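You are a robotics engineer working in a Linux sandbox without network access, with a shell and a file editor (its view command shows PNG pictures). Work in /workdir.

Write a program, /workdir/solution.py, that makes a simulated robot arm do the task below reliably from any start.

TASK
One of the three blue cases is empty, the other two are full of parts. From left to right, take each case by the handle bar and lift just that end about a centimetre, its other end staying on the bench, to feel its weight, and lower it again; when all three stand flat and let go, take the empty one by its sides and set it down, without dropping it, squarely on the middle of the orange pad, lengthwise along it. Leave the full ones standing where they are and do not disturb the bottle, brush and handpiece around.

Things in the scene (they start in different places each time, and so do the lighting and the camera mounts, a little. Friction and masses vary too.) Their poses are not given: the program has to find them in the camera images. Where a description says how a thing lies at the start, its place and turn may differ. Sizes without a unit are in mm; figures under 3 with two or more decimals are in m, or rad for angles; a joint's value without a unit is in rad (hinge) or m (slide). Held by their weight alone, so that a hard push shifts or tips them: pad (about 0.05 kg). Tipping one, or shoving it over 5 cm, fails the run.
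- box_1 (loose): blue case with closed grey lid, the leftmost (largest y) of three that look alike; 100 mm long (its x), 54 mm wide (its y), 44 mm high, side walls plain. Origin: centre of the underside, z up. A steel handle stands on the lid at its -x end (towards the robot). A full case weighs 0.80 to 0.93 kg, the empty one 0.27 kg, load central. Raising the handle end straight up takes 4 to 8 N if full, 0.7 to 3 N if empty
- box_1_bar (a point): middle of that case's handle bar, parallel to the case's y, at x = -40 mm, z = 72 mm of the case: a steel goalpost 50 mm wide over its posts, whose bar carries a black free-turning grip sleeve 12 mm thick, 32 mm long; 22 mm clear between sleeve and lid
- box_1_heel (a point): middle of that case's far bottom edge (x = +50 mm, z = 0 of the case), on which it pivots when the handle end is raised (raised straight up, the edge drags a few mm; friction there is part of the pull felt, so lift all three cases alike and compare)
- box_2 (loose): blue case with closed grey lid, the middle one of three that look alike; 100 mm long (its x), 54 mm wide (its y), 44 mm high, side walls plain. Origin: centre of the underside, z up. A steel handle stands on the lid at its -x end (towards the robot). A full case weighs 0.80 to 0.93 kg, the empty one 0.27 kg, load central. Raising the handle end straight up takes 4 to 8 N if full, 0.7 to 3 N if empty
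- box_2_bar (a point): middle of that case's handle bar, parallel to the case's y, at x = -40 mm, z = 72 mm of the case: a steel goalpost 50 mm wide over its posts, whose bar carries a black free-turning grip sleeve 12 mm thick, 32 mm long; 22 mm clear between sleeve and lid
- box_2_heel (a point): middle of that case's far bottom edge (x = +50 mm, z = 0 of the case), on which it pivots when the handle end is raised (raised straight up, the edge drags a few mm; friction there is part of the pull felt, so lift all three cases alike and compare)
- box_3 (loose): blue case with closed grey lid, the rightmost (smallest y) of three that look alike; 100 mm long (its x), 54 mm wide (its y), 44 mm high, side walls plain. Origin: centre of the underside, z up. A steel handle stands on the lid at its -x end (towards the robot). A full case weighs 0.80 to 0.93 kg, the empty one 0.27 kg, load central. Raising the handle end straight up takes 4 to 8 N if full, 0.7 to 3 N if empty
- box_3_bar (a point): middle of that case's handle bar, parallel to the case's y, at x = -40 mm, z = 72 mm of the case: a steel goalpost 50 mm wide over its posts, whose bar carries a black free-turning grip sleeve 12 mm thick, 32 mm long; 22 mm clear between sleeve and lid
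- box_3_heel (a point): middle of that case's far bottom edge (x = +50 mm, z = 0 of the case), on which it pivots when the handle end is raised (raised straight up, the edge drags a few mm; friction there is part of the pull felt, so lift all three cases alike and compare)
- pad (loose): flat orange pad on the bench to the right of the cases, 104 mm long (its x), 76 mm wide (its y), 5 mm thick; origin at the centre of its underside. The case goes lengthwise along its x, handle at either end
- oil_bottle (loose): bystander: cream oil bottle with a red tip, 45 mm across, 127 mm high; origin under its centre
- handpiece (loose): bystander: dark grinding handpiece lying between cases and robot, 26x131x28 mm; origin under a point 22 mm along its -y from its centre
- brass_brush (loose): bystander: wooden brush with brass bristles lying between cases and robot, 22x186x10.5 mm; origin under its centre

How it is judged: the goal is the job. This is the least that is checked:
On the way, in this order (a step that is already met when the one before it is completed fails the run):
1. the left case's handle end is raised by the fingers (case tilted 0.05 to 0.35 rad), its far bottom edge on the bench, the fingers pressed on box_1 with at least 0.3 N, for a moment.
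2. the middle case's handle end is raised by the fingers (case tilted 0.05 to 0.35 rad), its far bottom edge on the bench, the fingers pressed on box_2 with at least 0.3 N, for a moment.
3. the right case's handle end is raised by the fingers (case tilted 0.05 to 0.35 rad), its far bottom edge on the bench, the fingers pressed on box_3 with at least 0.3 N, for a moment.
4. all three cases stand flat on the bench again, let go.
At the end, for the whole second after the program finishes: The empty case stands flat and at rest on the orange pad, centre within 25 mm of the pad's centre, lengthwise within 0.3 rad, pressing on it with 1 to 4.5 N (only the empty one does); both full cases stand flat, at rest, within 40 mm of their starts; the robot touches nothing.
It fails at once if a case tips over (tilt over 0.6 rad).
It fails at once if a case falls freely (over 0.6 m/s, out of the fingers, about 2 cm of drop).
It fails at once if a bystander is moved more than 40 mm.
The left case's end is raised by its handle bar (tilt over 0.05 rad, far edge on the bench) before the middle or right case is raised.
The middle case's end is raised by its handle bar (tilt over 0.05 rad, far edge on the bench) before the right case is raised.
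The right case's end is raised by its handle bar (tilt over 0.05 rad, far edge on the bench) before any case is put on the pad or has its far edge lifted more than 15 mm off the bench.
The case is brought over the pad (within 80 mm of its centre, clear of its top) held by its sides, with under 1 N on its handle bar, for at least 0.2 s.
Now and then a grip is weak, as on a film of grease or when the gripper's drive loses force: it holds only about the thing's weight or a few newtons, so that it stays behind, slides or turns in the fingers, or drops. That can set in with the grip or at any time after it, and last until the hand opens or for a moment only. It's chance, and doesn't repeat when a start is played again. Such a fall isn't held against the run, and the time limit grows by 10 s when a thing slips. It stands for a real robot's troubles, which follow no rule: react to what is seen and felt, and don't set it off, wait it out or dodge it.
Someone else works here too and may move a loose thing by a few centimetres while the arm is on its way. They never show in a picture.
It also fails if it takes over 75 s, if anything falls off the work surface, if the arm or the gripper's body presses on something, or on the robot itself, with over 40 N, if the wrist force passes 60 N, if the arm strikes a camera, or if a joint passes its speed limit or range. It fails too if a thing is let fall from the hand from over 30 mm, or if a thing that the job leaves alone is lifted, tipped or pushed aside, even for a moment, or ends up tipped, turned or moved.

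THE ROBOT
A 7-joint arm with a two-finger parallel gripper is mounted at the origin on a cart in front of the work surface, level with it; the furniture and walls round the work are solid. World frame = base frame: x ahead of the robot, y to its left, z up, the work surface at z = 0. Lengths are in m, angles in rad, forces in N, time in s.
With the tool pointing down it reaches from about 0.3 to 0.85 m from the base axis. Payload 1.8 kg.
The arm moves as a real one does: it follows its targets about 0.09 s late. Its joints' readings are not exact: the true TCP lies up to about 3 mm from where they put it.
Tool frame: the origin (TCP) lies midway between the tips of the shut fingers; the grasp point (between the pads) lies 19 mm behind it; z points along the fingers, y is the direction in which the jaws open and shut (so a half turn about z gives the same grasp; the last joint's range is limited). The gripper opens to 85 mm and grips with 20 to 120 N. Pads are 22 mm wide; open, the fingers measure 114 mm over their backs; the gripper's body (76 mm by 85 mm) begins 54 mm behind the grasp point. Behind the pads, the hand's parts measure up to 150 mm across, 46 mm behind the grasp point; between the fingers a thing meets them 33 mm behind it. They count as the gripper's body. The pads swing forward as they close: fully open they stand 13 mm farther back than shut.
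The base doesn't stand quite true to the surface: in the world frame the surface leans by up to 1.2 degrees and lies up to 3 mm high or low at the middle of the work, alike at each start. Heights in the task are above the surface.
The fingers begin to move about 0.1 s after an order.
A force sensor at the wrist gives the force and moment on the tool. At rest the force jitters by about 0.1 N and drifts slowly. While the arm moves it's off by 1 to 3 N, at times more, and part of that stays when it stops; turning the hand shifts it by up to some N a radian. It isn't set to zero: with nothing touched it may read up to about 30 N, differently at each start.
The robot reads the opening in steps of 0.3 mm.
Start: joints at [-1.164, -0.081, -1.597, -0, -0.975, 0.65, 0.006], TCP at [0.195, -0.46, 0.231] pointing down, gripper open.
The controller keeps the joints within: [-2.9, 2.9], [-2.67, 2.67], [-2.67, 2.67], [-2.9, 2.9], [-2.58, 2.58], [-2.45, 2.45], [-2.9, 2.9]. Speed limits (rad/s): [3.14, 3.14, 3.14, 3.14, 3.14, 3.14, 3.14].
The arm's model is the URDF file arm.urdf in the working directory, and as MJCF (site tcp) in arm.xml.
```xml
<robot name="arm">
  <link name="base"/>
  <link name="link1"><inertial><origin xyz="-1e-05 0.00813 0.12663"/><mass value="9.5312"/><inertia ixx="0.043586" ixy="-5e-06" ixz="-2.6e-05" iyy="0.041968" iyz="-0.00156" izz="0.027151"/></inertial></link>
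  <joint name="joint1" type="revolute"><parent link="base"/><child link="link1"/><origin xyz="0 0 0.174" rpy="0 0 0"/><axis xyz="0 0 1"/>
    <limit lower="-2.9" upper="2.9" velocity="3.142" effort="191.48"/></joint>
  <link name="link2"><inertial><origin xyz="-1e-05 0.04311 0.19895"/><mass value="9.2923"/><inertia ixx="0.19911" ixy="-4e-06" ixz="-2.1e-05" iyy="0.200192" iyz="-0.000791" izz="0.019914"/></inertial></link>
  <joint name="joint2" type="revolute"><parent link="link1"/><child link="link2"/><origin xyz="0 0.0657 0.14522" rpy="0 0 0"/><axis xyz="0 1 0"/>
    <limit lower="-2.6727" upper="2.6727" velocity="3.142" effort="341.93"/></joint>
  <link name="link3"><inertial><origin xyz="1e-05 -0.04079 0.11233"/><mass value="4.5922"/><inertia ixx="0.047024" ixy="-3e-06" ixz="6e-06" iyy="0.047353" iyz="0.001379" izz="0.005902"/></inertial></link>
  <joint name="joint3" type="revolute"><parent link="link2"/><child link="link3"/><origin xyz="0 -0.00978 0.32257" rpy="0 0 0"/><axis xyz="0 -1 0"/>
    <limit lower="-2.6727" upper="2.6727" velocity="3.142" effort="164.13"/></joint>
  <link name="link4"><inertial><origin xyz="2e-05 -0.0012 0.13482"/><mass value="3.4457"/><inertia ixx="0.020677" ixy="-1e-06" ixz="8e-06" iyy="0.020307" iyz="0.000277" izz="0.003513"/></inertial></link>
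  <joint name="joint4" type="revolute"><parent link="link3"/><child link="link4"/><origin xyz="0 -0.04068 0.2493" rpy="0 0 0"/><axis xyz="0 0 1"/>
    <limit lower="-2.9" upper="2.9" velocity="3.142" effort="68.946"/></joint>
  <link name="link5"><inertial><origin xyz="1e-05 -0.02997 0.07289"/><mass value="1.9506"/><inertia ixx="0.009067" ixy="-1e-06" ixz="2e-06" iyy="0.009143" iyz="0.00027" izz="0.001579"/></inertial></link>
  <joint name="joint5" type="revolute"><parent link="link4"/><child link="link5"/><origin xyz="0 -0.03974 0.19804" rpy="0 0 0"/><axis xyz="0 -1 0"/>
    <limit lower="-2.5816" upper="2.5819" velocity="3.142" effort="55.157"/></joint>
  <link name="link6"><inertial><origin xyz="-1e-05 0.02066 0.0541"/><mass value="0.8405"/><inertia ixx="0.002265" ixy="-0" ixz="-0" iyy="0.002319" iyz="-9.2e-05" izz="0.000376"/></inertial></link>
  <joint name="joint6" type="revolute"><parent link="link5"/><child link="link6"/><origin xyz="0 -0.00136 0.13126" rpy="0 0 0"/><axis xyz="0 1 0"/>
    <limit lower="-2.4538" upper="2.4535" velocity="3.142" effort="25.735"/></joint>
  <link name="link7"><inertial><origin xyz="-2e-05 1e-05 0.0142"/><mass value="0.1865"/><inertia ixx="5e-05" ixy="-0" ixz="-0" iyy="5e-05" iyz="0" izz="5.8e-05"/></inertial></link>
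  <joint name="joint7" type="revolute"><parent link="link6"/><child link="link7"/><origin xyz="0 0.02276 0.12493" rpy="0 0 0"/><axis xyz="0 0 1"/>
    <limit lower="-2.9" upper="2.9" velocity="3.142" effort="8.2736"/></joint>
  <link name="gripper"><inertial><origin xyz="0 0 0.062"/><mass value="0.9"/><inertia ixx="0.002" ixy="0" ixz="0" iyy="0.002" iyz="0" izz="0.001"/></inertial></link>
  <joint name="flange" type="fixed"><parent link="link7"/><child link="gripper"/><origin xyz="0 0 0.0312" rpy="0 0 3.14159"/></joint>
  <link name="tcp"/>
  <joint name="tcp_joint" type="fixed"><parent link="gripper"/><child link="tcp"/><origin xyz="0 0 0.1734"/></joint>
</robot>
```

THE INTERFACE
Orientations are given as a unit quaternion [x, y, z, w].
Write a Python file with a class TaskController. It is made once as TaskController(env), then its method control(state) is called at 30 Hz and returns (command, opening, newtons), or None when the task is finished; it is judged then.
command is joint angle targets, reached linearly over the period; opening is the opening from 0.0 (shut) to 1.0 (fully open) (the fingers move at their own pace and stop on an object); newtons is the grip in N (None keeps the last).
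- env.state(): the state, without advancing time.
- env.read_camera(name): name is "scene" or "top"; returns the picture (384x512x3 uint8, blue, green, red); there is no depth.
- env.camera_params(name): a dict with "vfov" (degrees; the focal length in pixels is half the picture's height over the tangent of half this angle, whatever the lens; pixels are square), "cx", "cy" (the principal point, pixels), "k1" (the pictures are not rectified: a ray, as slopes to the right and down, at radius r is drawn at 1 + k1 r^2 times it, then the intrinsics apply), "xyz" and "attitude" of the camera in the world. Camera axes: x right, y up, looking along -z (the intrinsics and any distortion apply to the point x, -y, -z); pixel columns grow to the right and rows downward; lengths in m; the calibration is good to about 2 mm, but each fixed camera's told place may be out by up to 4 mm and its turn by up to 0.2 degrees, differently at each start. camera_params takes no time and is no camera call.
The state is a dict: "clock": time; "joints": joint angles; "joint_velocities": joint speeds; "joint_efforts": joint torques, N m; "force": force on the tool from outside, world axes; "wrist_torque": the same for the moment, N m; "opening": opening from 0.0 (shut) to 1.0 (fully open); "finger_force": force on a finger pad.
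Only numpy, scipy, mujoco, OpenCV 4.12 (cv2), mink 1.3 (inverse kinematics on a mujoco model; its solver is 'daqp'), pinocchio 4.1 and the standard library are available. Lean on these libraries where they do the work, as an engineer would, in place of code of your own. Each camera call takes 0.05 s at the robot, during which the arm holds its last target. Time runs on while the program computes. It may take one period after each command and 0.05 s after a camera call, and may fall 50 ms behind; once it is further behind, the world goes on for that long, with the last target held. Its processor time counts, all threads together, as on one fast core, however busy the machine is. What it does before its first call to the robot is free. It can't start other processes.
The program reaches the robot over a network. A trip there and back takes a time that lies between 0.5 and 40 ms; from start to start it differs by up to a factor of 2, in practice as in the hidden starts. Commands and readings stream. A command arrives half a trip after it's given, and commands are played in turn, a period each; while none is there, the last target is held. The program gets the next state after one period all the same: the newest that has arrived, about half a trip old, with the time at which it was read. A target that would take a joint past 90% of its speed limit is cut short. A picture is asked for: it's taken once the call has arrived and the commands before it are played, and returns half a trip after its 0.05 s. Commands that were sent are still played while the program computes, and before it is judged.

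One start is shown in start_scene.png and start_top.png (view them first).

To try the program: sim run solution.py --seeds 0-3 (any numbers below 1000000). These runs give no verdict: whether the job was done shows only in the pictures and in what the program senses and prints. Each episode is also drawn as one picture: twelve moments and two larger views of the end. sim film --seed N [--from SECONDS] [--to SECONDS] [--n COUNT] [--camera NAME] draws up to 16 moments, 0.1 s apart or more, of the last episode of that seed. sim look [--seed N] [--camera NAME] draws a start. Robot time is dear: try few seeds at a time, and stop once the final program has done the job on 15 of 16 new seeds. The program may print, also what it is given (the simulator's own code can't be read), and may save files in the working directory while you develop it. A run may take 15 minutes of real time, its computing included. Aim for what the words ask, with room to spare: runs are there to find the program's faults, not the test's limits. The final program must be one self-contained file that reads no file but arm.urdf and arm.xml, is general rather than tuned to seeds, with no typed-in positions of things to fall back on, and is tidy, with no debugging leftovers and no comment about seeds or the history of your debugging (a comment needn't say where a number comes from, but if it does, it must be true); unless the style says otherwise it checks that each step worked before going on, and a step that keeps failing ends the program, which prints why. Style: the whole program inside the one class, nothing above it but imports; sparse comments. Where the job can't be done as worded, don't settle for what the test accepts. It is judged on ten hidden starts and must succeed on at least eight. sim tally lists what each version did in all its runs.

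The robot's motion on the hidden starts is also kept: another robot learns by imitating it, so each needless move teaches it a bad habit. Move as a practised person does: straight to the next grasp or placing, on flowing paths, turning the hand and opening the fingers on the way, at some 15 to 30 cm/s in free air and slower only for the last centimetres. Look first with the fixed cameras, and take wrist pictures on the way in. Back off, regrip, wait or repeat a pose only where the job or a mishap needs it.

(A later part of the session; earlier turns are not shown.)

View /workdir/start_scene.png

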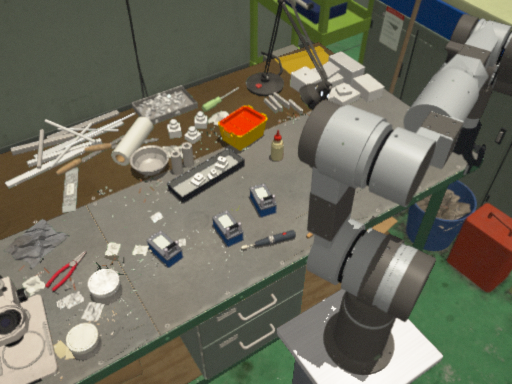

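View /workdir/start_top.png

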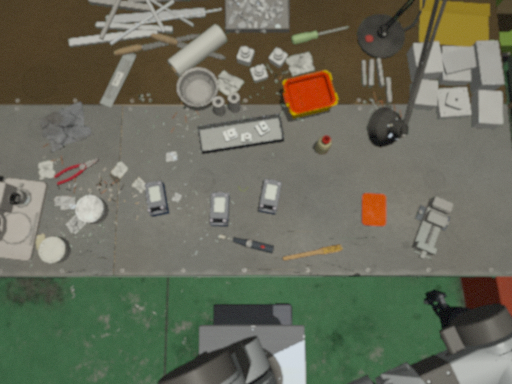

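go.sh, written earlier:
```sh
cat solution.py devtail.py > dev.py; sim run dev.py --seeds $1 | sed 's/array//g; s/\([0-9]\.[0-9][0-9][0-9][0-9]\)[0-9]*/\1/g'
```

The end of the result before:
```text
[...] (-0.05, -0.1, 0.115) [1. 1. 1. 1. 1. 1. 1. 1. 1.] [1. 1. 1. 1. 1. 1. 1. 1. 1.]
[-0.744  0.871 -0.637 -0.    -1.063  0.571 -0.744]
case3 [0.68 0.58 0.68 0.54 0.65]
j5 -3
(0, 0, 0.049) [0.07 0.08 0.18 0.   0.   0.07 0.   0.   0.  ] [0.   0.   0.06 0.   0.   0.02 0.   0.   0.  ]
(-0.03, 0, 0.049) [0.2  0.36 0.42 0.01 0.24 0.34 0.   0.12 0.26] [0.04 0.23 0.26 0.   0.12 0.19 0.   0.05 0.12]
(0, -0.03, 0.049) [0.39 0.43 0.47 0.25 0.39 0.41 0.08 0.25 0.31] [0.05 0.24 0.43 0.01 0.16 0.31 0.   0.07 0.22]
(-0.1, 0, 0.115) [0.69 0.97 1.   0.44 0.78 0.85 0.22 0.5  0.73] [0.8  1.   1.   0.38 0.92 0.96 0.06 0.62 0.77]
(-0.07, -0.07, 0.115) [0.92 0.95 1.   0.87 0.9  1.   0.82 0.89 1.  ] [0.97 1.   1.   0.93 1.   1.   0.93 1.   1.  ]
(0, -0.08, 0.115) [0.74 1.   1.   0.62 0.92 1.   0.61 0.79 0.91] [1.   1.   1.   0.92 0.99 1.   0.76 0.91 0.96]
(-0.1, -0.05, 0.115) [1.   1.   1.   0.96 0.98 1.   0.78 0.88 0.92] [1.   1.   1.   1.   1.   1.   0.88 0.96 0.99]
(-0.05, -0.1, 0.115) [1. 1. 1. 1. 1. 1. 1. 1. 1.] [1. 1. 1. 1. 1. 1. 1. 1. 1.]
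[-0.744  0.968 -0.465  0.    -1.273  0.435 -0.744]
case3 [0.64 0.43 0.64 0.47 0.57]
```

```bash
cd /workdir; python - <<'E'
s=open('solution.py').read()
a=s.index('    def step_back'); b=s.index('    def halt')
s=s[:a]+'''    def step_back(self, height):
        """Rises and draws back to the right, out of the cameras' way."""
        return self.travel(np.array([*(self.goal[:2] - 0.07), height, self.goal[3]]), height) + 0.05

'''+s[b:]
a=s.index('    def search'); b=s.index('    def reach(')
s=s[:a]+'''    def search(self, i):
        """Draws the empty hand clear and finds case i again; returns the view from above."""
        yield from self.wait(self.step_back(self.HOVER_Z + 0.025))
        scene, top = (self.look(name, np.delete(self.cases, i, axis=0)) for name in ("scene", "top"))
        views = (scene, top) if self.share_in_view(scene, self.case_faces, self.cases[i]) > 0.7 else (top, scene)
        if not any(self.spot(view, i, *extent) for extent in ((0.08, 0.6), (0.16, np.pi)) for view in views):
            raise self.Failure(f"case {i + 1} is not to be seen standing near its place.")
        self.blank(top, [self.cases[i]])
        return top

'''+s[b:]
s=s.replace('self.search(i, 0.08)','self.search(i)')
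s=s.replace('''            if not set_down:
                print("The case is not in the hand.")
            top = yield from self.search(i, 0.08 if not set_down else 0.03)
            if self.stands_on_pad(top, i):
                return
''','''            self.cases[i][2] = self.PAD_TOP if np.hypot(*(self.cases[i] - self.pad)[:2]) < 0.05 else 0
            if not set_down:
                print("The case is not in the hand.")
                if self.spot(self.look("scene", np.delete(self.cases, i, axis=0)), i, 0.08, 0.6):
                    continue
            if self.stands_on_pad((yield from self.search(i)), i):
                return
''')
s=s.replace(', anywhere=False','').replace('if not anywhere and self','if self')
open('solution.py','w').write(s)
E
bash go.sh 2-5
```

```text
seed 2: stopped at 0.06 s: the program stopped with an error, or used up its computing time (0.06 s)
  peaks (forces smoothed over 0.04 s; joint_speed as a share of its limit): {'wrist_N': 0.79, 'joint_speed': 0.01}
  printed:
    Traceback (most recent call last):
      File "/workdir/dev.py", line 641, in control
        c=super().control(st)
      File "/workdir/dev.py", line 52, in control
        return next(self.job, None)
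      File "/workdir/dev.py", line 60, in run
        self.survey()
        ~~~~~~~~~~~^^
      File "/workdir/dev.py", line 388, in survey
        scene, top = self.look("scene"), self.look("top")
                     ~~~~~~~~~^^^^^^^^^
      File "/workdir/dev.py", line 639, in look
        s._pics.append(dict(view=v,state=s.state,cases=np.(getattr(s,'cases',[])),pad=np.(getattr(s,'pad',[])),bias=dict(s.bias),pose=s.pose)); return v
                                                                                                                                                ^^^^^^
    AttributeError: 'TaskController' object has no attribute 'pose'
seed 3: stopped at 0.06 s: the program stopped with an error, or used up its computing time (0.06 s)
  peaks (forces smoothed over 0.04 s; joint_speed as a share of its limit): {'wrist_N': 0.79, 'joint_speed': 0.01}
  printed:
    Traceback (most recent call last):
      File "/workdir/dev.py", line 641, in control
        c=super().control(st)
      File "/workdir/dev.py", line 52, in control
        return next(self.job, None)
      File "/workdir/dev.py", line 60, in run
        self.survey()
        ~~~~~~~~~~~^^
      File "/workdir/dev.py", line 388, in survey
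        scene, top = self.look("scene"), self.look("top")
                     ~~~~~~~~~^^^^^^^^^
      File "/workdir/dev.py", line 639, in look
        s._pics.append(dict(view=v,state=s.state,cases=np.(getattr(s,'cases',[])),pad=np.(getattr(s,'pad',[])),bias=dict(s.bias),pose=s.pose)); return v
                                                                                                                                                ^^^^^^
    AttributeError: 'TaskController' object has no attribute 'pose'
seed 4: stopped at 0.06 s: the program stopped with an error, or used up its computing time (0.06 s)
  peaks (forces smoothed over 0.04 s; joint_speed as a share of its limit): {'wrist_N': 0.79, 'joint_speed': 0.01}
  printed:
    Traceback (most recent call last):
      File "/workdir/dev.py", line 641, in control
        c=super().control(st)
      File "/workdir/dev.py", line 52, in control
        return next(self.job, None)
      File "/workdir/dev.py", line 60, in run
        self.survey()
        ~~~~~~~~~~~^^
      File "/workdir/dev.py", line 388, in survey
        scene, top = self.look("scene"), self.look("top")
                     ~~~~~~~~~^^^^^^^^^
      File "/workdir/dev.py", line 639, in look
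        s._pics.append(dict(view=v,state=s.state,cases=np.(getattr(s,'cases',[])),pad=np.(getattr(s,'pad',[])),bias=dict(s.bias),pose=s.pose)); return v
                                                                                                                                                ^^^^^^
    AttributeError: 'TaskController' object has no attribute 'pose'
seed 5: stopped at 0.06 s: the program stopped with an error, or used up its computing time (0.06 s)
  peaks (forces smoothed over 0.04 s; joint_speed as a share of its limit): {'wrist_N': 0.79, 'joint_speed': 0.01}
  printed:
    Traceback (most recent call last):
      File "/workdir/dev.py", line 641, in control
        c=super().control(st)
      File "/workdir/dev.py", line 52, in control
        return next(self.job, None)
      File "/workdir/dev.py", line 60, in run
        self.survey()
        ~~~~~~~~~~~^^
      File "/workdir/dev.py", line 388, in survey
        scene, top = self.look("scene"), self.look("top")
                     ~~~~~~~~~^^^^^^^^^
      File "/workdir/dev.py", line 639, in look
        s._pics.append(dict(view=v,state=s.state,cases=np.(getattr(s,'cases',[])),pad=np.(getattr(s,'pad',[])),bias=dict(s.bias),pose=s.pose)); return v
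                                                                                                                                                ^^^^^^
    AttributeError: 'TaskController' object has no attribute 'pose'
4 run
```

```bash
cd /workdir; sed -i "s/pose=s.pose))/pose=getattr(s,'pose',None)))/" devtail.py; bash go.sh 2; python rv.py 1
```

View /workdir/z1.png

View /workdir/z2.png

```text
seed 2: ran (26.36 s, 0.17 s of it while the program computed)
  peaks (forces smoothed over 0.04 s; joint_speed as a share of its limit): {'wrist_N': 7.37, 'joint_speed': 0.38}; upsets: ['pad was moved 19 mm at 13.6 s']
  printed:
    0.12 survey [[0.548, 0.321, 0.0, -0.062, 0.0], [0.609, 0.176, 0.0, -0.092, 0.0], [0.501, -0.088, 0.0, -0.17, 0.0]] [ 0.5988 -0.2043  0.      0.505   0.    ] [ 0.6861 -0.1447] [-0.003  0.004  0.     0.     0.   ] {'scene': 0.1955, 'top': 0.0801}
    3.73 spot scene 0 [0.0005 0.0005 0.03  ] 0.95 0.69
    4.42 pad check 0 0 704 787
    4.42 spot top 1 [-0.0005  0.     -0.015 ] 0.98 1.0
    4.86 grip 0.0108 29.7375 10
    4.92 spot scene 0 [ 0.0035  0.0005 -0.01  ] 1.12 0.47
    4.92 offset [-0.0024  0.0001  0.      0.      0.    ]
    6.08 heft 0 [-0.3905  0.1075 -5.0668] tilt 0.13 29.1483
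    6.72 lowered True [-5.6 -5.6 -5.6 -5.6 -5.7 -5.7 -5.7 -5.6 -5.2 -3.9 -2.8 -3.4 -5.  -6.4 -6.9 -6.8 -5.9 -5.1  5.4]
    8.18 spot scene 1 [0.001 0.    0.025] 1.21 0.71
    8.88 pad check 0 0 707 787
    8.88 spot top 2 [ 0.0005 -0.0005  0.    ] 1.66 1.0
    9.31 grip 0.0108 29.1653 11
    9.38 spot scene 1 [ 0.0015 -0.0005  0.    ] 1.36 0.58
    9.38 offset [-0.0011  0.0001  0.      0.      0.    ]
    10.54 heft 1 [ 0.1366 -0.0308 -1.8868] tilt 0.14 29.2088
    11.28 lowered True [-2.2 -2.1 -2.  -1.7 -1.9 -2.  -1.9 -1.9 -1.  -0.3  0.1 -0.6 -1.1 -1.7 -2.  -1.4  3.3 -1.3 -1.   2.7  2.   0.7]
    13.20 spot scene 2 [-0.0005  0.001  -0.015 ] 1.27 0.8
    13.89 pad check 41 59 537 686
    13.89 PAD MOVED [ 0.0175 -0.009   0.      0.03    0.    ] 0.9053
    14.32 grip 0.0108 29.6501 10
    14.39 spot scene 2 [-0.001   0.0005  0.    ] 1.32 0.69
    14.39 offset [ 0.0007 -0.0001 -0.     -0.     -0.    ]
    15.56 heft 2 [ 0.2254  0.2106 -5.5754] tilt 0.14 29.1497
    16.29 lowered True [-5.4 -5.4 -5.6 -5.5 -5.4 -5.4 -5.4 -5.4 -4.5 -2.9 -2.6 -3.8 -5.3 -5.4 -5.6 -5.4 -5.8  1.6 -4.1  3.3 -1.6  0.4]
    Pulls [3.8 1.2 3.7] N: case 2 is the empty one.
    18.29 spot scene 1 [-0.0005  0.      0.    ] 1.14 0.97
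    19.35 pad check 0 0 701 762
    19.72 grip 0.0532 34.2461 8
    19.77 spot scene 1 [-0.0005  0.003  -0.015 ] 1.12 0.58
    22.41 pad check 0 0 1 0
    23.44 down -0.0009 13.0924
    25.00 spot top 1 [ 0.0005 -0.003   0.025 ] 0.96 0.8
    25.00 pad check 0 0 131 76
    25.00 on pad [ 0.0011 -0.0032  0.005   0.025   0.    ]
    The empty case stands on the pad.
    /workdir/data/r001.pkl
seed 2 drawn, picture: /workdir/pics/film_15_2.png
1 run
```

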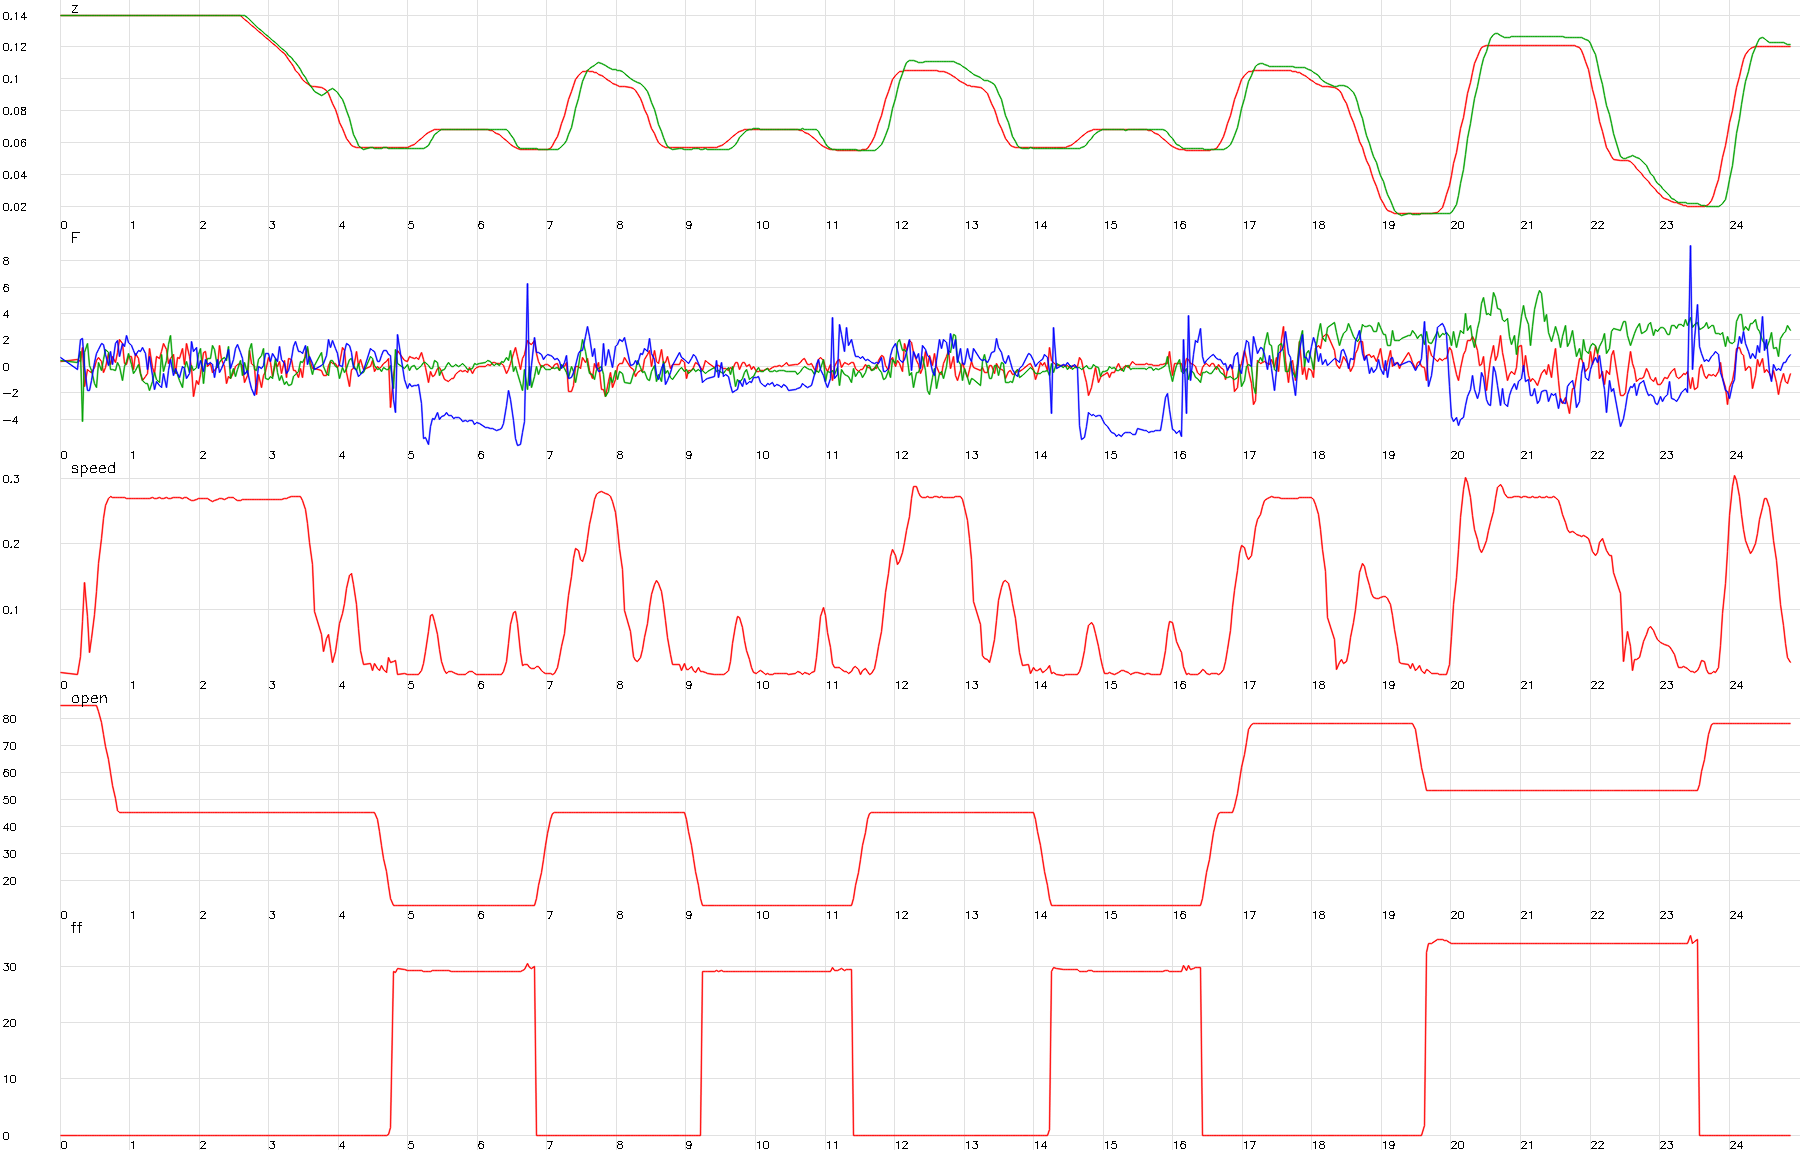

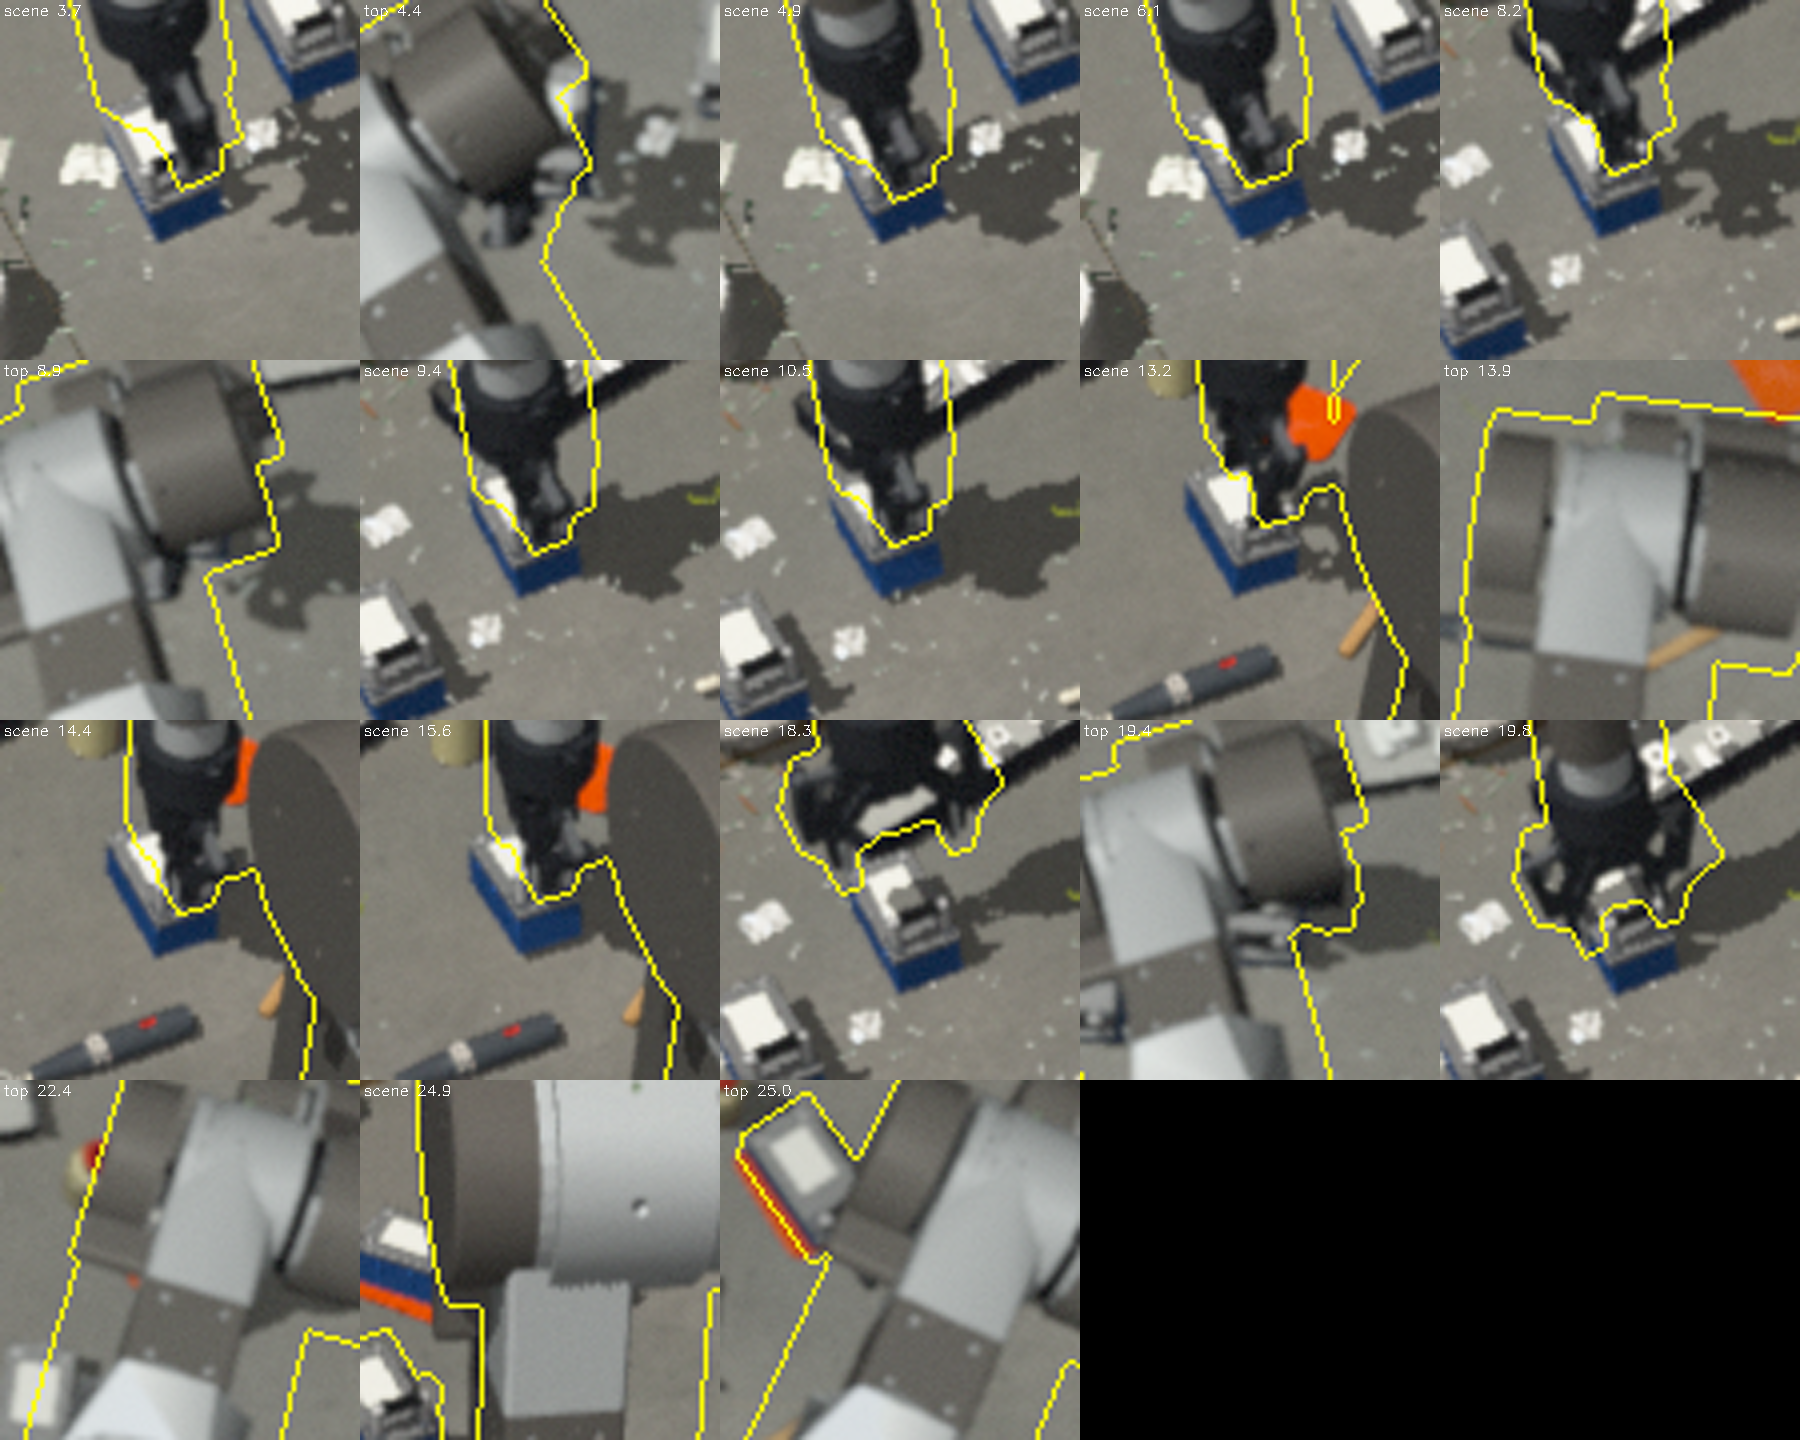

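```bash
cd /workdir; sed -i '/^G=/,$d' visib.py; cat >> visib.py <<'E'
G=[(x,y) for x in (.39,.46,.53,.61) for y in (-.2,-.27,-.35,-.42)]
for j5 in (None,-2.2):
  print('j5',j5)
  for dx,dy,z in [(0,0,.049),(0,0,.121),(0,.05,.121),(0,.1,.121),(0,.15,.121),(-.05,0,.07),(-.05,0,.121),(-.07,0,.07),(-.04,-.02,.07),(-.05,-.03,.07),(-.05,-.03,.121),(-.07,.05,.121)]:
    r=[];r2=[]
    for x,y in G:
        c=np.array([x,y,0,0,0.]);q=goto([x+dx,y+dy,z,1.57],j5);S(q,.63)
        for n,R in(('top',r),('scene',r2)):R.append(int(10*t.share_in_view(t.look(n,[c+[dx,dy,z-.016,0,0]]),t.pad_faces,c)*.999))
    f=lambda r:' '.join(''.join(map(str,r[i:i+4])) for i in range(0,16,4))
    print('%-24s'%str((dx,dy,z)),f(r),'|',f(r2))
E
python visib.py; bash go.sh 3-6 | grep -v "pad check 0 0\|grip\|lowered True"
```

```text
j5 None
(0, 0, 0.049)            0001 0000 0000 0000 | 0013 3001 4000 4200
(0, 0, 0.121)            0034 0023 0012 0012 | 0025 3002 5000 5100
(0, 0.05, 0.121)         0000 0000 0000 0000 | 1003 2001 3000 3000
(0, 0.1, 0.121)          0000 0000 0000 1000 | 1000 1000 2000 1000
(0, 0.15, 0.121)         3000 3000 4000 6300 | 6000 4000 4000 3000
(-0.05, 0, 0.07)         4445 1234 0233 0123 | 0002 3000 4000 5300
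(-0.05, 0, 0.121)        4456 1256 0246 0144 | 0003 3001 5000 5200
(-0.07, 0, 0.07)         5566 4455 1345 0234 | 0001 3000 4000 5200
(-0.04, -0.02, 0.07)     3566 2456 1456 0345 | 0002 3000 5100 5400
(-0.05, -0.03, 0.07)     5666 4566 3566 2456 | 0003 3000 5200 6400
(-0.05, -0.03, 0.121)    5677 4677 4567 3466 | 0014 3001 5100 7400
(-0.07, 0.05, 0.121)     5444 3223 0002 0001 | 2000 3000 3000 3200
j5 -2.2
(0, 0, 0.049)            0011 0000 0000 0000 | 1023 2002 3100 4000
(0, 0, 0.121)            0134 0023 0012 0012 | 1026 3002 4100 5100
(0, 0.05, 0.121)         0000 0000 0000 0000 | 0024 2003 3000 3000
(0, 0.1, 0.121)          0000 1000 2100 4200 | 0014 1003 1001 0000
(0, 0.15, 0.121)         4000 6310 7421 9643 | 1002 1001 1000 0000
(-0.05, 0, 0.07)         2345 1244 0234 0124 | 0002 3000 4100 5300
(-0.05, 0, 0.121)        2456 1356 0256 0145 | 0025 3002 5200 5300
(-0.07, 0, 0.07)         3566 2455 1345 0234 | 0001 4000 5200 5300
(-0.04, -0.02, 0.07)     2566 2556 1466 1456 | 1012 3000 5200 5300
(-0.05, -0.03, 0.07)     5666 4666 4566 3566 | 1013 3001 5300 6300
(-0.05, -0.03, 0.121)    5677 4677 4667 3566 | 0025 3002 5200 7400
(-0.07, 0.05, 0.121)     0135 0023 0012 0001 | 0002 2000 3000 3100
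seed 3: ran (24.84 s, 0.16 s of it while the program computed)
  peaks (forces smoothed over 0.04 s; joint_speed as a share of its limit): {'wrist_N': 9.58, 'joint_speed': 0.51}; upsets: ['pad was moved 25 mm at 1.1 s']
  printed:
    0.12 survey [[0.54, 0.307, 0.0, 0.105, 0.0], [0.553, 0.139, 0.0, -0.175, 0.0], [0.618, -0.053, 0.0, 0.06, 0.0]] [ 0.4648 -0.2634  0.      0.105   0.    ] [ 0.7045 -0.2103] [0.007  0.0005 0.     0.     0.    ] {'scene': 0.1952, 'top': 0.0582}
    3.66 spot scene 0 [0.     0.0005 0.    ] 1.15 0.78
    4.36 pad check 131 189 496 828
    4.36 PAD MOVED [-0.0125  0.0215  0.      0.      0.    ] 1.0000
    4.36 spot top 1 [ 0.     -0.0005 -0.03  ] 0.97 1.0
    4.86 spot scene 0 [0.002 0.    0.   ] 1.26 0.53
    4.86 offset [-0.0014 -0.0001  0.      0.      0.    ]
    6.03 heft 0 [ 0.4811  0.5176 -5.4416] tilt 0.1500 29.1727
    8.12 spot scene 1 [-0.0005  0.      0.025 ] 1.13 0.67
    8.82 spot top 2 [-0.001  0.001  0.015] 1.3 1.0
    9.32 spot scene 1 [0.002 0.    0.015] 1.32 0.44
    9.32 offset [-0.0014  0.0002  0.      0.      0.    ]
    10.49 heft 1 [ 0.1309 -0.3809 -5.6831] tilt 0.14 29.1525
    12.89 spot scene 2 [ 0.0015 -0.0015 -0.025 ] 1.0 0.89
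    14.08 spot scene 2 [ 0.001  -0.0005  0.    ] 1.1 0.68
    14.08 offset [-0.0007 -0.      0.      0.      0.    ]
    15.24 heft 2 [ 0.1518 -0.1509 -1.8011] tilt 0.1500 29.2494
    Pulls [3.4 3.8 1.1] N: case 3 is the empty one.
    17.67 spot scene 2 [0.001 0.002 0.01 ] 1.14 0.92
    19.15 spot scene 2 [ 0.001  -0.0035  0.055 ] 1.11 0.4
    21.91 down -0.0032 14.3633
    23.49 spot top 2 [-0.001 -0.002 -0.04 ] 1.37 0.94
    23.49 on pad [-0.0004 -0.0025  0.005  -0.0398  0.    ]
    The empty case stands on the pad.
    /workdir/data/r002.pkl
seed 4: ran (24.63 s, 0.11 s of it while the program computed)
  peaks (forces smoothed over 0.04 s; joint_speed as a share of its limit): {'wrist_N': 6.86, 'joint_speed': 0.42}
  printed:
    0.12 survey [[0.551, 0.194, 0.0, -0.055, 0.0], [0.571, 0.004, 0.0, 0.015, 0.0], [0.631, -0.152, 0.0, 0.232, 0.0]] [ 0.5426 -0.2878  0.      0.      0.    ] [ 0.7084 -0.2243] [ 0.007  -0.0015  0.      0.      0.    ] {'scene': 0.1402, 'top': 0.0745}
    3.28 spot scene 0 [-0.001   0.0005  0.015 ] 1.12 0.78
    3.98 spot top 1 [0. 0. 0.] 1.13 1.0
    4.48 spot scene 0 [-0.001   0.0005  0.    ] 1.13 0.58
    4.48 offset [ 0.0007 -0.     -0.     -0.     -0.    ]
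    5.65 heft 0 [ 0.1851  1.0197 -5.2807] tilt 0.11 29.1502
    7.97 spot scene 1 [0. 0. 0.] 1.13 0.85
    8.67 spot top 2 [-0.001  0.    -0.025] 1.35 0.83
    9.16 spot scene 1 [-0.0005  0.0005 -0.03  ] 1.15 0.72
    9.16 offset [ 0.0003  0.     -0.     -0.     -0.    ]
    10.32 heft 1 [-0.2456 -0.0415 -2.0098] tilt 0.1500 29.1861
    12.46 spot scene 2 [ 0.002  -0.0005  0.025 ] 1.05 0.92
    13.66 spot scene 2 [0. 0. 0.] 1.01 0.74
    13.66 offset [-0. -0.  0.  0.  0.]
    14.82 heft 2 [-0.3398 -0.9839 -4.4449] tilt 0.13 29.2651
    Pulls [3.5 1.6 3.5] N: case 2 is the empty one.
    17.27 spot scene 1 [-0.0005 -0.0005  0.055 ] 1.08 0.97
    18.77 spot scene 1 [0.001 0.    0.025] 1.09 0.43
    21.77 down 0.0013 5.1631
    23.33 spot top 1 [-0.0005 -0.0005 -0.055 ] 1.12 1.0
    23.33 on pad [-0.0011 -0.0002  0.005  -0.0552  0.    ]
    The empty case stands on the pad.
    /workdir/data/r004.pkl
seed 5: ran (29.72 s, 0.15 s of it while the program computed)
  peaks (forces smoothed over 0.04 s; joint_speed as a share of its limit): {'wrist_N': 7.2, 'joint_speed': 0.51}
  printed:
    0.12 survey [[0.566, 0.208, 0.0, -0.072, 0.0], [0.507, 0.048, 0.0, -0.585, 0.0], [0.533, -0.14, 0.0, -0.115, 0.0]] [ 0.5283 -0.2617  0.      0.44    0.    ] [ 0.6922 -0.1734] [ 0.0075 -0.001   0.      0.      0.    ] {'scene': 0.1890, 'top': 0.0669}
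    3.42 spot scene 0 [0.0005 0.0005 0.015 ] 1.12 0.75
    4.12 spot top 1 [0. 0. 0.] 1.17 1.0
    4.61 spot scene 0 [0.0025 0.     0.    ] 1.23 0.56
    4.61 offset [-0.0017  0.0001  0.      0.      0.    ]
    5.78 heft 0 [-0.3928  0.6068 -5.2885] tilt 0.16 29.2331
    7.81 spot scene 1 [-0.0015 -0.003  -0.08  ] 1.03 0.52
    8.51 spot top 2 [-0.001  0.001  0.03 ] 1.02 1.0
    9.01 spot scene 1 [0.0005 0.001  0.    ] 1.1 0.42
    9.01 offset [ 0.0001 -0.0001 -0.     -0.     -0.    ]
    10.18 heft 1 [ 0.4506 -0.2444 -5.6456] tilt 0.1800 29.4636
    12.43 spot scene 2 [ 0.0025 -0.001  -0.025 ] 1.13 0.88
    13.62 spot scene 2 [ 0.0025 -0.0005 -0.015 ] 1.21 0.68
    13.62 offset [-0.0018  0.0002  0.      0.      0.    ]
    14.78 heft 2 [ 0.0007 -0.2048 -1.4037] tilt 0.14 29.2311
    Pulls [4.  3.5 0.9] N: case 3 is the empty one.
    17.27 spot scene 2 [0.001  0.0015 0.015 ] 1.17 0.93
    18.77 spot scene 2 [0.    0.003 0.16 ] 0.9 0.44
    20.97 down -0.0018 18.5589
    22.52 spot top 2 [-0.002 -0.004 -0.15 ] 1.14 0.97
    22.52 on pad [-0.0016 -0.0041  0.005  -0.15    0.    ]
    23.29 hidden scene 2
    24.74 hidden scene 2
    26.87 down -0.0018 13.1183
    28.43 spot top 2 [0.0005 0.     0.025 ] 1.15 0.98
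    28.43 on pad [ 0.0007 -0.0003  0.005   0.0251  0.    ]
    The empty case stands on the pad.
    /workdir/data/r005.pkl
seed 6: ran (25.6 s, 0.12 s of it while the program computed)
  peaks (forces smoothed over 0.04 s; joint_speed as a share of its limit): {'wrist_N': 9.46, 'joint_speed': 0.37}
  printed:
    0.12 survey [[0.531, 0.122, 0.0, -0.12, 0.0], [0.601, -0.002, 0.0, 0.143, 0.0], [0.547, -0.121, 0.0, 0.643, 0.0]] [ 0.3981 -0.3697  0.      0.055   0.    ] [ 0.6817 -0.1704] [ 0.008  -0.0005  0.      0.      0.    ] {'scene': 0.1375, 'top': 0.0502}
    3.06 spot scene 0 [0. 0. 0.] 1.14 0.77
    3.75 spot top 1 [ 0.     0.    -0.015] 1.14 1.0
    4.25 spot scene 0 [ 0.005  -0.0005  0.    ] 1.2 0.5
    4.25 offset [-0.0035  0.0004  0.      0.      0.    ]
    5.42 heft 0 [-0.0305 -0.031  -1.5709] tilt 0.13 29.2488
    7.42 spot scene 1 [ 0.     -0.0005  0.025 ] 1.1 0.89
    8.12 spot top 2 [ 0.0045 -0.0075 -0.13  ] 1.13 0.55
    8.62 spot scene 1 [ 0.002  0.001 -0.015] 1.04 0.71
    8.62 offset [-0.0015 -0.0002  0.      0.      0.    ]
    9.78 heft 1 [ 0.493  -0.6015 -5.1204] tilt 0.16 29.1917
    11.93 spot scene 2 [-0.0045  0.0075  0.135 ] 1.13 1.0
    13.46 spot scene 2 [-0.001  -0.0005  0.015 ] 1.23 0.87
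    13.46 offset [ 0.0006  0.0005 -0.     -0.     -0.    ]
    14.62 heft 2 [ 0.2558  0.2025 -5.2324] tilt 0.13 29.1596
    Pulls [1.1 3.2 3.4] N: case 1 is the empty one.
    17.12 spot scene 0 [-0.0005 -0.001   0.    ] 1.25 0.92
    18.62 spot scene 0 [0.001  0.0005 0.025 ] 1.22 0.43
    22.72 down -0.0028 19.3542
    24.30 spot top 0 [-0.0005 -0.004  -0.015 ] 1.1 0.99
    24.30 on pad [ 0.0003 -0.0046  0.005  -0.0151  0.    ]
    The empty case stands on the pad.
    /workdir/data/r003.pkl
seed 3 drawn, picture: /workdir/pics/film_19_3.png
seed 4 drawn, picture: /workdir/pics/film_19_4.png
seed 5 drawn, picture: /workdir/pics/film_19_5.png
seed 6 drawn, picture: /workdir/pics/film_19_6.png
4 run
```

```bash
cd /workdir; python - <<'E'
import pickle,numpy as np
np.set_printoptions(precision=4,suppress=True,linewidth=200)
L,P=pickle.load(open('data/r004.pkl','rb'));print(L[:12,[0,1,2,3,5,6,7]]);print([(p['state']['clock'],p['state']['joints']) for p in P[:2]])
s=open('solution.py').read()
def rep(a,b,n=1):
    global s
    assert s.count(a)>=1,a
    s=s.replace(a,b)
def between(a,b,new):
    global s
    i=s.index(a);j=s.index(b,i);s=s[:i]+new+s[j:]
rep('''        if self.spot(self.look("scene"), i, 0.012, 0.12):
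            self.learn_offset(self.place(self.cases[i], self.BAR))
''','''        self.learn_offset(i)
''')
between('    def learn_offset','    # ---- the hand','''    def learn_offset(self, i):
        """A gripped bar lies between the jaws, which shows how far the cameras are out."""
        along = np.array([np.cos(self.goal[3]), np.sin(self.goal[3]), 0, 0, 0])
        pose = self.best_of(self.look("scene"), self.cases[i] + np.arange(-0.012, 0.0121, 0.001)[:, None] * along)
        if pose is not None:
            self.cases[i] = pose
            correction = 0.7 * along * (along[:2] @ (self.goal[:2] - self.place(pose, self.BAR)[:2]))
            self.note('offset', correction)
            for known in (self.cases, self.pad, *self.bias.values()):
                known += correction

''')
between('    def measure_tilt','    def blobs','''    def measure_tilt(self, flat, raised):
        """The case's tilt, given that the jaws fix its bar sideways; None if it is hidden."""
        poses = flat + np.arange(-0.02, 0.21, 0.01)[:, None] * [0, 0, 0, 0, 1]
        for pose in poses:
            pose[:2] += (self.place(raised, self.BAR) - self.place(pose, self.BAR))[:2]
        best = self.best_of(self.look("scene"), poses)
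        return None if best is None else best[4]

    def best_of(self, view, poses):
        """Which of some poses of a case fits best; None if too little of it shows."""
        seen_as = poses - self.bias[view["name"]]
        slopes = self.slopes(view, seen_as.mean(0)[:3], 0.02)
        fits = [self.match(view, slopes, self.case_faces, pose, np.zeros((1, 2))) for pose in seen_as]
        k = np.argmax([fit[0] for fit in fits])
        return poses[k] if fits[k][1] > 0.3 * fits[k][2] else None

''')
rep('self.measure_tilt(self.look("scene"), flat, raised)','self.measure_tilt(flat, raised)')
between('    def carry(','    def wait_holding','''    def carry(self, i):
        """Brings the held case to just above the pad; False if it is lost on the way.
        It comes in from the robot's side, because from straight above the arm hides the pad."""
        self.hold = self.cases[i][:4] - self.goal
        self.hold[3] = np.pi / 2 * round(self.hold[3] / (np.pi / 2))
        near = self.above_pad() - [0.055, 0, 0, 0]
        others = np.delete(self.cases, i, axis=0)[:, :2]
        crossing = any(np.linalg.norm(self.nearest_on_way(end, other) - other) < min(0.16, np.linalg.norm(self.goal[:2] - other))
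                       for other in others for end in (near[:2], self.pad[:2]))
        near[2] = (0.105 if crossing else 0.055) - self.hold[2]
        if not (yield from self.wait_holding(i, self.travel(near, near[2]) - 0.13)):
            return False
        name = max(self.cameras, key=lambda name: self.pad_pixels(self.outlook(name, [self.cases[i]]))[1].sum())
        if self.pad_has_moved(self.look(name, [self.cases[i]])):
            print("The pad has been moved.")
            aside = np.array([near[0], near[1] - 0.09, 0.105 - self.hold[2], near[3]])
            if not (yield from self.wait_holding(i, self.travel(aside, aside[2]))):
                return False
            self.find_pad(self.look("top", [self.cases[i]]))
        return (yield from self.wait_holding(i, self.travel(self.above_pad(), self.goal[2]) - 0.2))

    def above_pad(self):
        target = self.pad[:4] + [0, 0, self.PAD_TOP + 0.025, 0] - self.hold
        return np.append(target[:3], self.reachable_heading(target, 2.85))

''')
rep('''        zero = np.mean((yield from self.wait(0.1)), axis=0)[2]
''','')
rep('''        while self.strokes:
            yield from self.tick()
            if not self.still_held(i):
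                return False
            if self.state["force"][2] - zero > (5 if self.pose[2] < rest + 0.003 else 12):
                self.halt()
        self.note('down', self.pose[2] - rest, self.state["force"][2] - zero)
''','''        zero = np.median(self.recent_fz)
        while self.strokes:
            yield from self.tick()
            if not self.still_held(i):
                return False
            if self.state["force"][2] - zero > (5 if self.pose[2] < rest + 0.003 else 12):
                self.halt()
        self.note('down', self.pose[2] - rest, self.state["force"][2] - zero)
''')
rep('''        zero = self.state["force"][2]
        for _ in range(round(duration / self.DT) + 1):''','''        zero = np.median(self.recent_fz)
        for _ in range(round(duration / self.DT) + 1):''')
rep('''        self.state = state
        try:''','''        self.state = state
        self.recent_fz.append(state["force"][2])
        try:''')
rep('''        self.bottle = None
''','''        self.bottle = None
        self.recent_fz = deque(maxlen=30)
''')
s='from collections import deque\n\n'+s
rep('''        self.cases[i] = pose
        return True

    def find_pad''','''        change = pose - self.cases[i]
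        if share > 0.85 or np.hypot(*change[:2]) > 0.010 or abs(change[3]) > 0.2:
            self.cases[i] = pose
        return True

    def find_pad''')
between('    def pad_has_moved','    def find_bottle','''    def pad_pixels(self, view):
        """Masks of the pad's known place: widened, and narrowed to what must show of it."""
        outline = self.project(view, self.place(self.pad - self.bias[view["name"]], np.array(self.pad_faces(None)[0][1])))
        area = cv2.fillConvexPoly(np.zeros_like(view["clear"]), np.round(outline * 16).astype(np.int32), 1, shift=4)
        margin = np.ones((5, 5), np.uint8)
        return cv2.dilate(area, margin) > 0, cv2.erode(area, margin) & view["clear"] > 0

    def pad_has_moved(self, view):
        """Whether orange runs on beyond the pad's known place, or is missing within it."""
        wide, narrow = self.pad_pixels(view)
        orange = self.orange(view["image"]) > 0.22
        labels = cv2.connectedComponents(orange.astype(np.uint8))[1]
        beyond = np.isin(labels[orange & ~wide], labels[orange & wide]).sum()
        self.note('pad check', view['name'], beyond, (narrow & ~orange).sum(), 'of', narrow.sum())
        return beyond + (narrow & ~orange).sum() > 8

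''')
rep('orange = self.colours(top["image"])[self.ORANGE] > 0.9','orange = self.orange(top["image"]) > 0.22')
between('    @staticmethod\n    def colours','    def slopes','''    @staticmethod
    def orange(image):
        _, green, red = cv2.split(image.astype(np.float32))
        return (red - green) / (red + green + 20)

    def colours(self, image):
        """How blue, pale, dark and orange each pixel is."""
        blue, green, red = cv2.split(image.astype(np.float32))
        grey = blue + green + red + 3
        light = np.log(grey / np.median(grey[::4, ::4]))
        return [np.clip((blue - red) / (blue + red + 20), 0.08, 0.4) * 2.5, np.clip(light, -0.35, 0.7),
                np.clip(-light, 0.2, 1.2) * 0.6, np.clip(self.orange(image), 0.08, 0.33) * 4]

''')
between('    def look(','        self.hand_pose(self.state["joints"])\n        angles','''    def look(self, name, ignored_cases=()):
        image = self.env.read_camera(name)
        self.state = self.env.state()
        return dict(self.outlook(name, ignored_cases), image=image)

    def outlook(self, name, ignored_cases):
        """A camera, with a mask of the pixels that are clear of the arm and the ignored cases."""
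        view = dict(self.cameras[name], clear=np.ones((384, 512), np.uint8))
''')
open('solution.py','w').write(s)
E
cat > pc.py <<'E'
from off import *
import sys
for f in sorted(glob.glob('data/r00[1-5].pkl')):
    L,P=pickle.load(open(f,'rb'));t=make();print(f)
    for k,p in enumerate(P[2:]):
        t.state=p['state'];t.bias=p['bias'];t.pad=p['pad'];v=p['view'];o=[];t.note=lambda*a:o.append(a[1:]);a=time.time();t.pad_has_moved(v);print(' %s:%d,%d/%d'%(v['name'][0],o[0][1],o[0][2],o[0][4]),end='')
    print(time.time()-a);a=time.time();t.outlook('top',[p['cases'][0]]);print(time.time()-a)
E
python pc.py;python off.py | grep survey | cut -c100-200
```

```text
[[ 0.      0.193  -0.4538  0.2215  0.1931 -0.4544  0.2222]
 [ 0.2583  0.1932 -0.4535  0.2215  0.1929 -0.4538  0.2215]
 [ 0.2917  0.1936 -0.4527  0.2213  0.1931 -0.4545  0.2218]
 [ 0.325   0.1943 -0.4511  0.2211  0.1932 -0.4554  0.2204]
 [ 0.3583  0.1955 -0.4486  0.2206  0.1919 -0.4515  0.2174]
 [ 0.3917  0.1972 -0.4452  0.22    0.1911 -0.4484  0.2145]
 [ 0.425   0.1995 -0.4407  0.2192  0.1913 -0.4473  0.2132]
 [ 0.4583  0.2022 -0.4351  0.2182  0.1923 -0.4466  0.2136]
 [ 0.4917  0.2053 -0.4287  0.217   0.1944 -0.4455  0.2149]
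 [ 0.525   0.2088 -0.4216  0.2158  0.197  -0.4432  0.2159]
 [ 0.5583  0.2125 -0.4139  0.2144  0.1998 -0.439   0.2163]
 [ 0.5917  0.2164 -0.406   0.213   0.2028 -0.4334  0.2159]]
[(0.0583, array([-1.1637, -0.075 , -1.6101,  0.0015, -0.9776,  0.6506,  0.0062])), (0.1167, array([-1.1637, -0.0758, -1.6088,  0.0013, -0.9772,  0.6503,  0.0062]))]
data/r001.pkl
 s:0,0/0 t:0,0/492 s:0,0/0 s:0,0/0 s:0,0/0 t:0,0/505 s:0,0/0 s:0,0/0 s:0,0/4 t:64,61/454 s:0,0/0 s:0,0/0 s:0,0/0 t:0,0/482 s:0,0/0 t:0,0/0 s:0,183/198 t:0,0/00.0010874271392822266
0.0009989738464355469
data/r002.pkl
 s:0,0/0 t:160,201/592 s:0,0/0 s:0,0/0 s:0,0/0 t:0,0/590 s:0,0/0 s:0,0/0 s:0,0/0 t:0,0/592 s:0,0/0 s:0,0/0 s:0,0/0 t:0,0/593 s:0,0/0 t:0,0/0 s:0,0/0 t:0,0/190.0011665821075439453
0.00090789794921875
data/r003.pkl
 s:0,0/0 t:0,5/612 s:0,0/0 s:0,0/0 s:0,0/0 t:0,0/614 s:0,0/0 s:0,0/0 s:0,0/0 t:0,0/619 s:0,0/0 s:0,0/0 s:0,0/0 t:0,0/616 s:0,0/0 t:0,0/6 s:0,5/5 t:0,0/270.0013589859008789062
0.0008990764617919922
data/r004.pkl
 s:0,0/20 t:0,0/607 s:0,0/0 s:0,0/0 s:0,0/0 t:0,0/603 s:0,0/0 s:0,0/0 s:0,0/0 t:0,0/221 s:0,0/0 s:0,0/0 s:0,0/0 t:0,0/598 s:0,0/0 t:0,0/0 s:0,14/14 t:0,0/30.00103759765625
0.0007700920104980469
data/r005.pkl
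 s:0,0/6 t:0,0/517 s:0,0/0 s:0,0/0 s:0,0/297 t:0,0/528 s:0,0/166 s:0,0/145 s:0,0/0 t:0,0/0 s:0,0/0 s:0,0/0 s:0,0/0 t:0,0/9 s:0,0/0 t:0,0/0 s:0,56/90 t:0,0/18 s:0,17/17 t:0,0/0 s:0,10/24 t:0,0/0 s:0,63/81 t:0,0/00.0010805130004882812
0.0007429122924804688
.0]] [ 0.512 -0.278  0.    -0.145  0.   ] [ 0.71 -0.22] [-0.008 -0.002  0.     0.     0.   ] {'scene'
, 0.0]] [ 0.519 -0.372  0.     0.265  0.   ] [ 0.697 -0.156] [ 0.007 -0.004  0.     0.     0.   ] {'s
.17, 0.0]] [ 0.599 -0.204  0.     0.505  0.   ] [ 0.686 -0.145] [-0.003  0.004  0.     0.     0.   ] 
, 0.0]] [ 0.465 -0.264  0.     0.095  0.   ] [ 0.705 -0.21 ] [0.007 0.001 0.    0.    0.   ] {'scene'
32, 0.0]] [ 0.543 -0.288  0.     0.     0.   ] [ 0.708 -0.224] [ 0.007 -0.001  0.     0.     0.   ] {
115, 0.0]] [ 0.528 -0.262  0.     0.44   0.   ] [ 0.692 -0.173] [ 0.008 -0.001  0.     0.     0.   ] 
43, 0.0]] [ 0.398 -0.37   0.     0.055  0.   ] [ 0.682 -0.17 ] [ 0.008 -0.001  0.     0.     0.   ] {
2, 0.0]] [ 0.588 -0.409  0.     0.     0.   ] [ 0.708 -0.208] [-0.004 -0.001  0.    -0.     0.   ] {'
```

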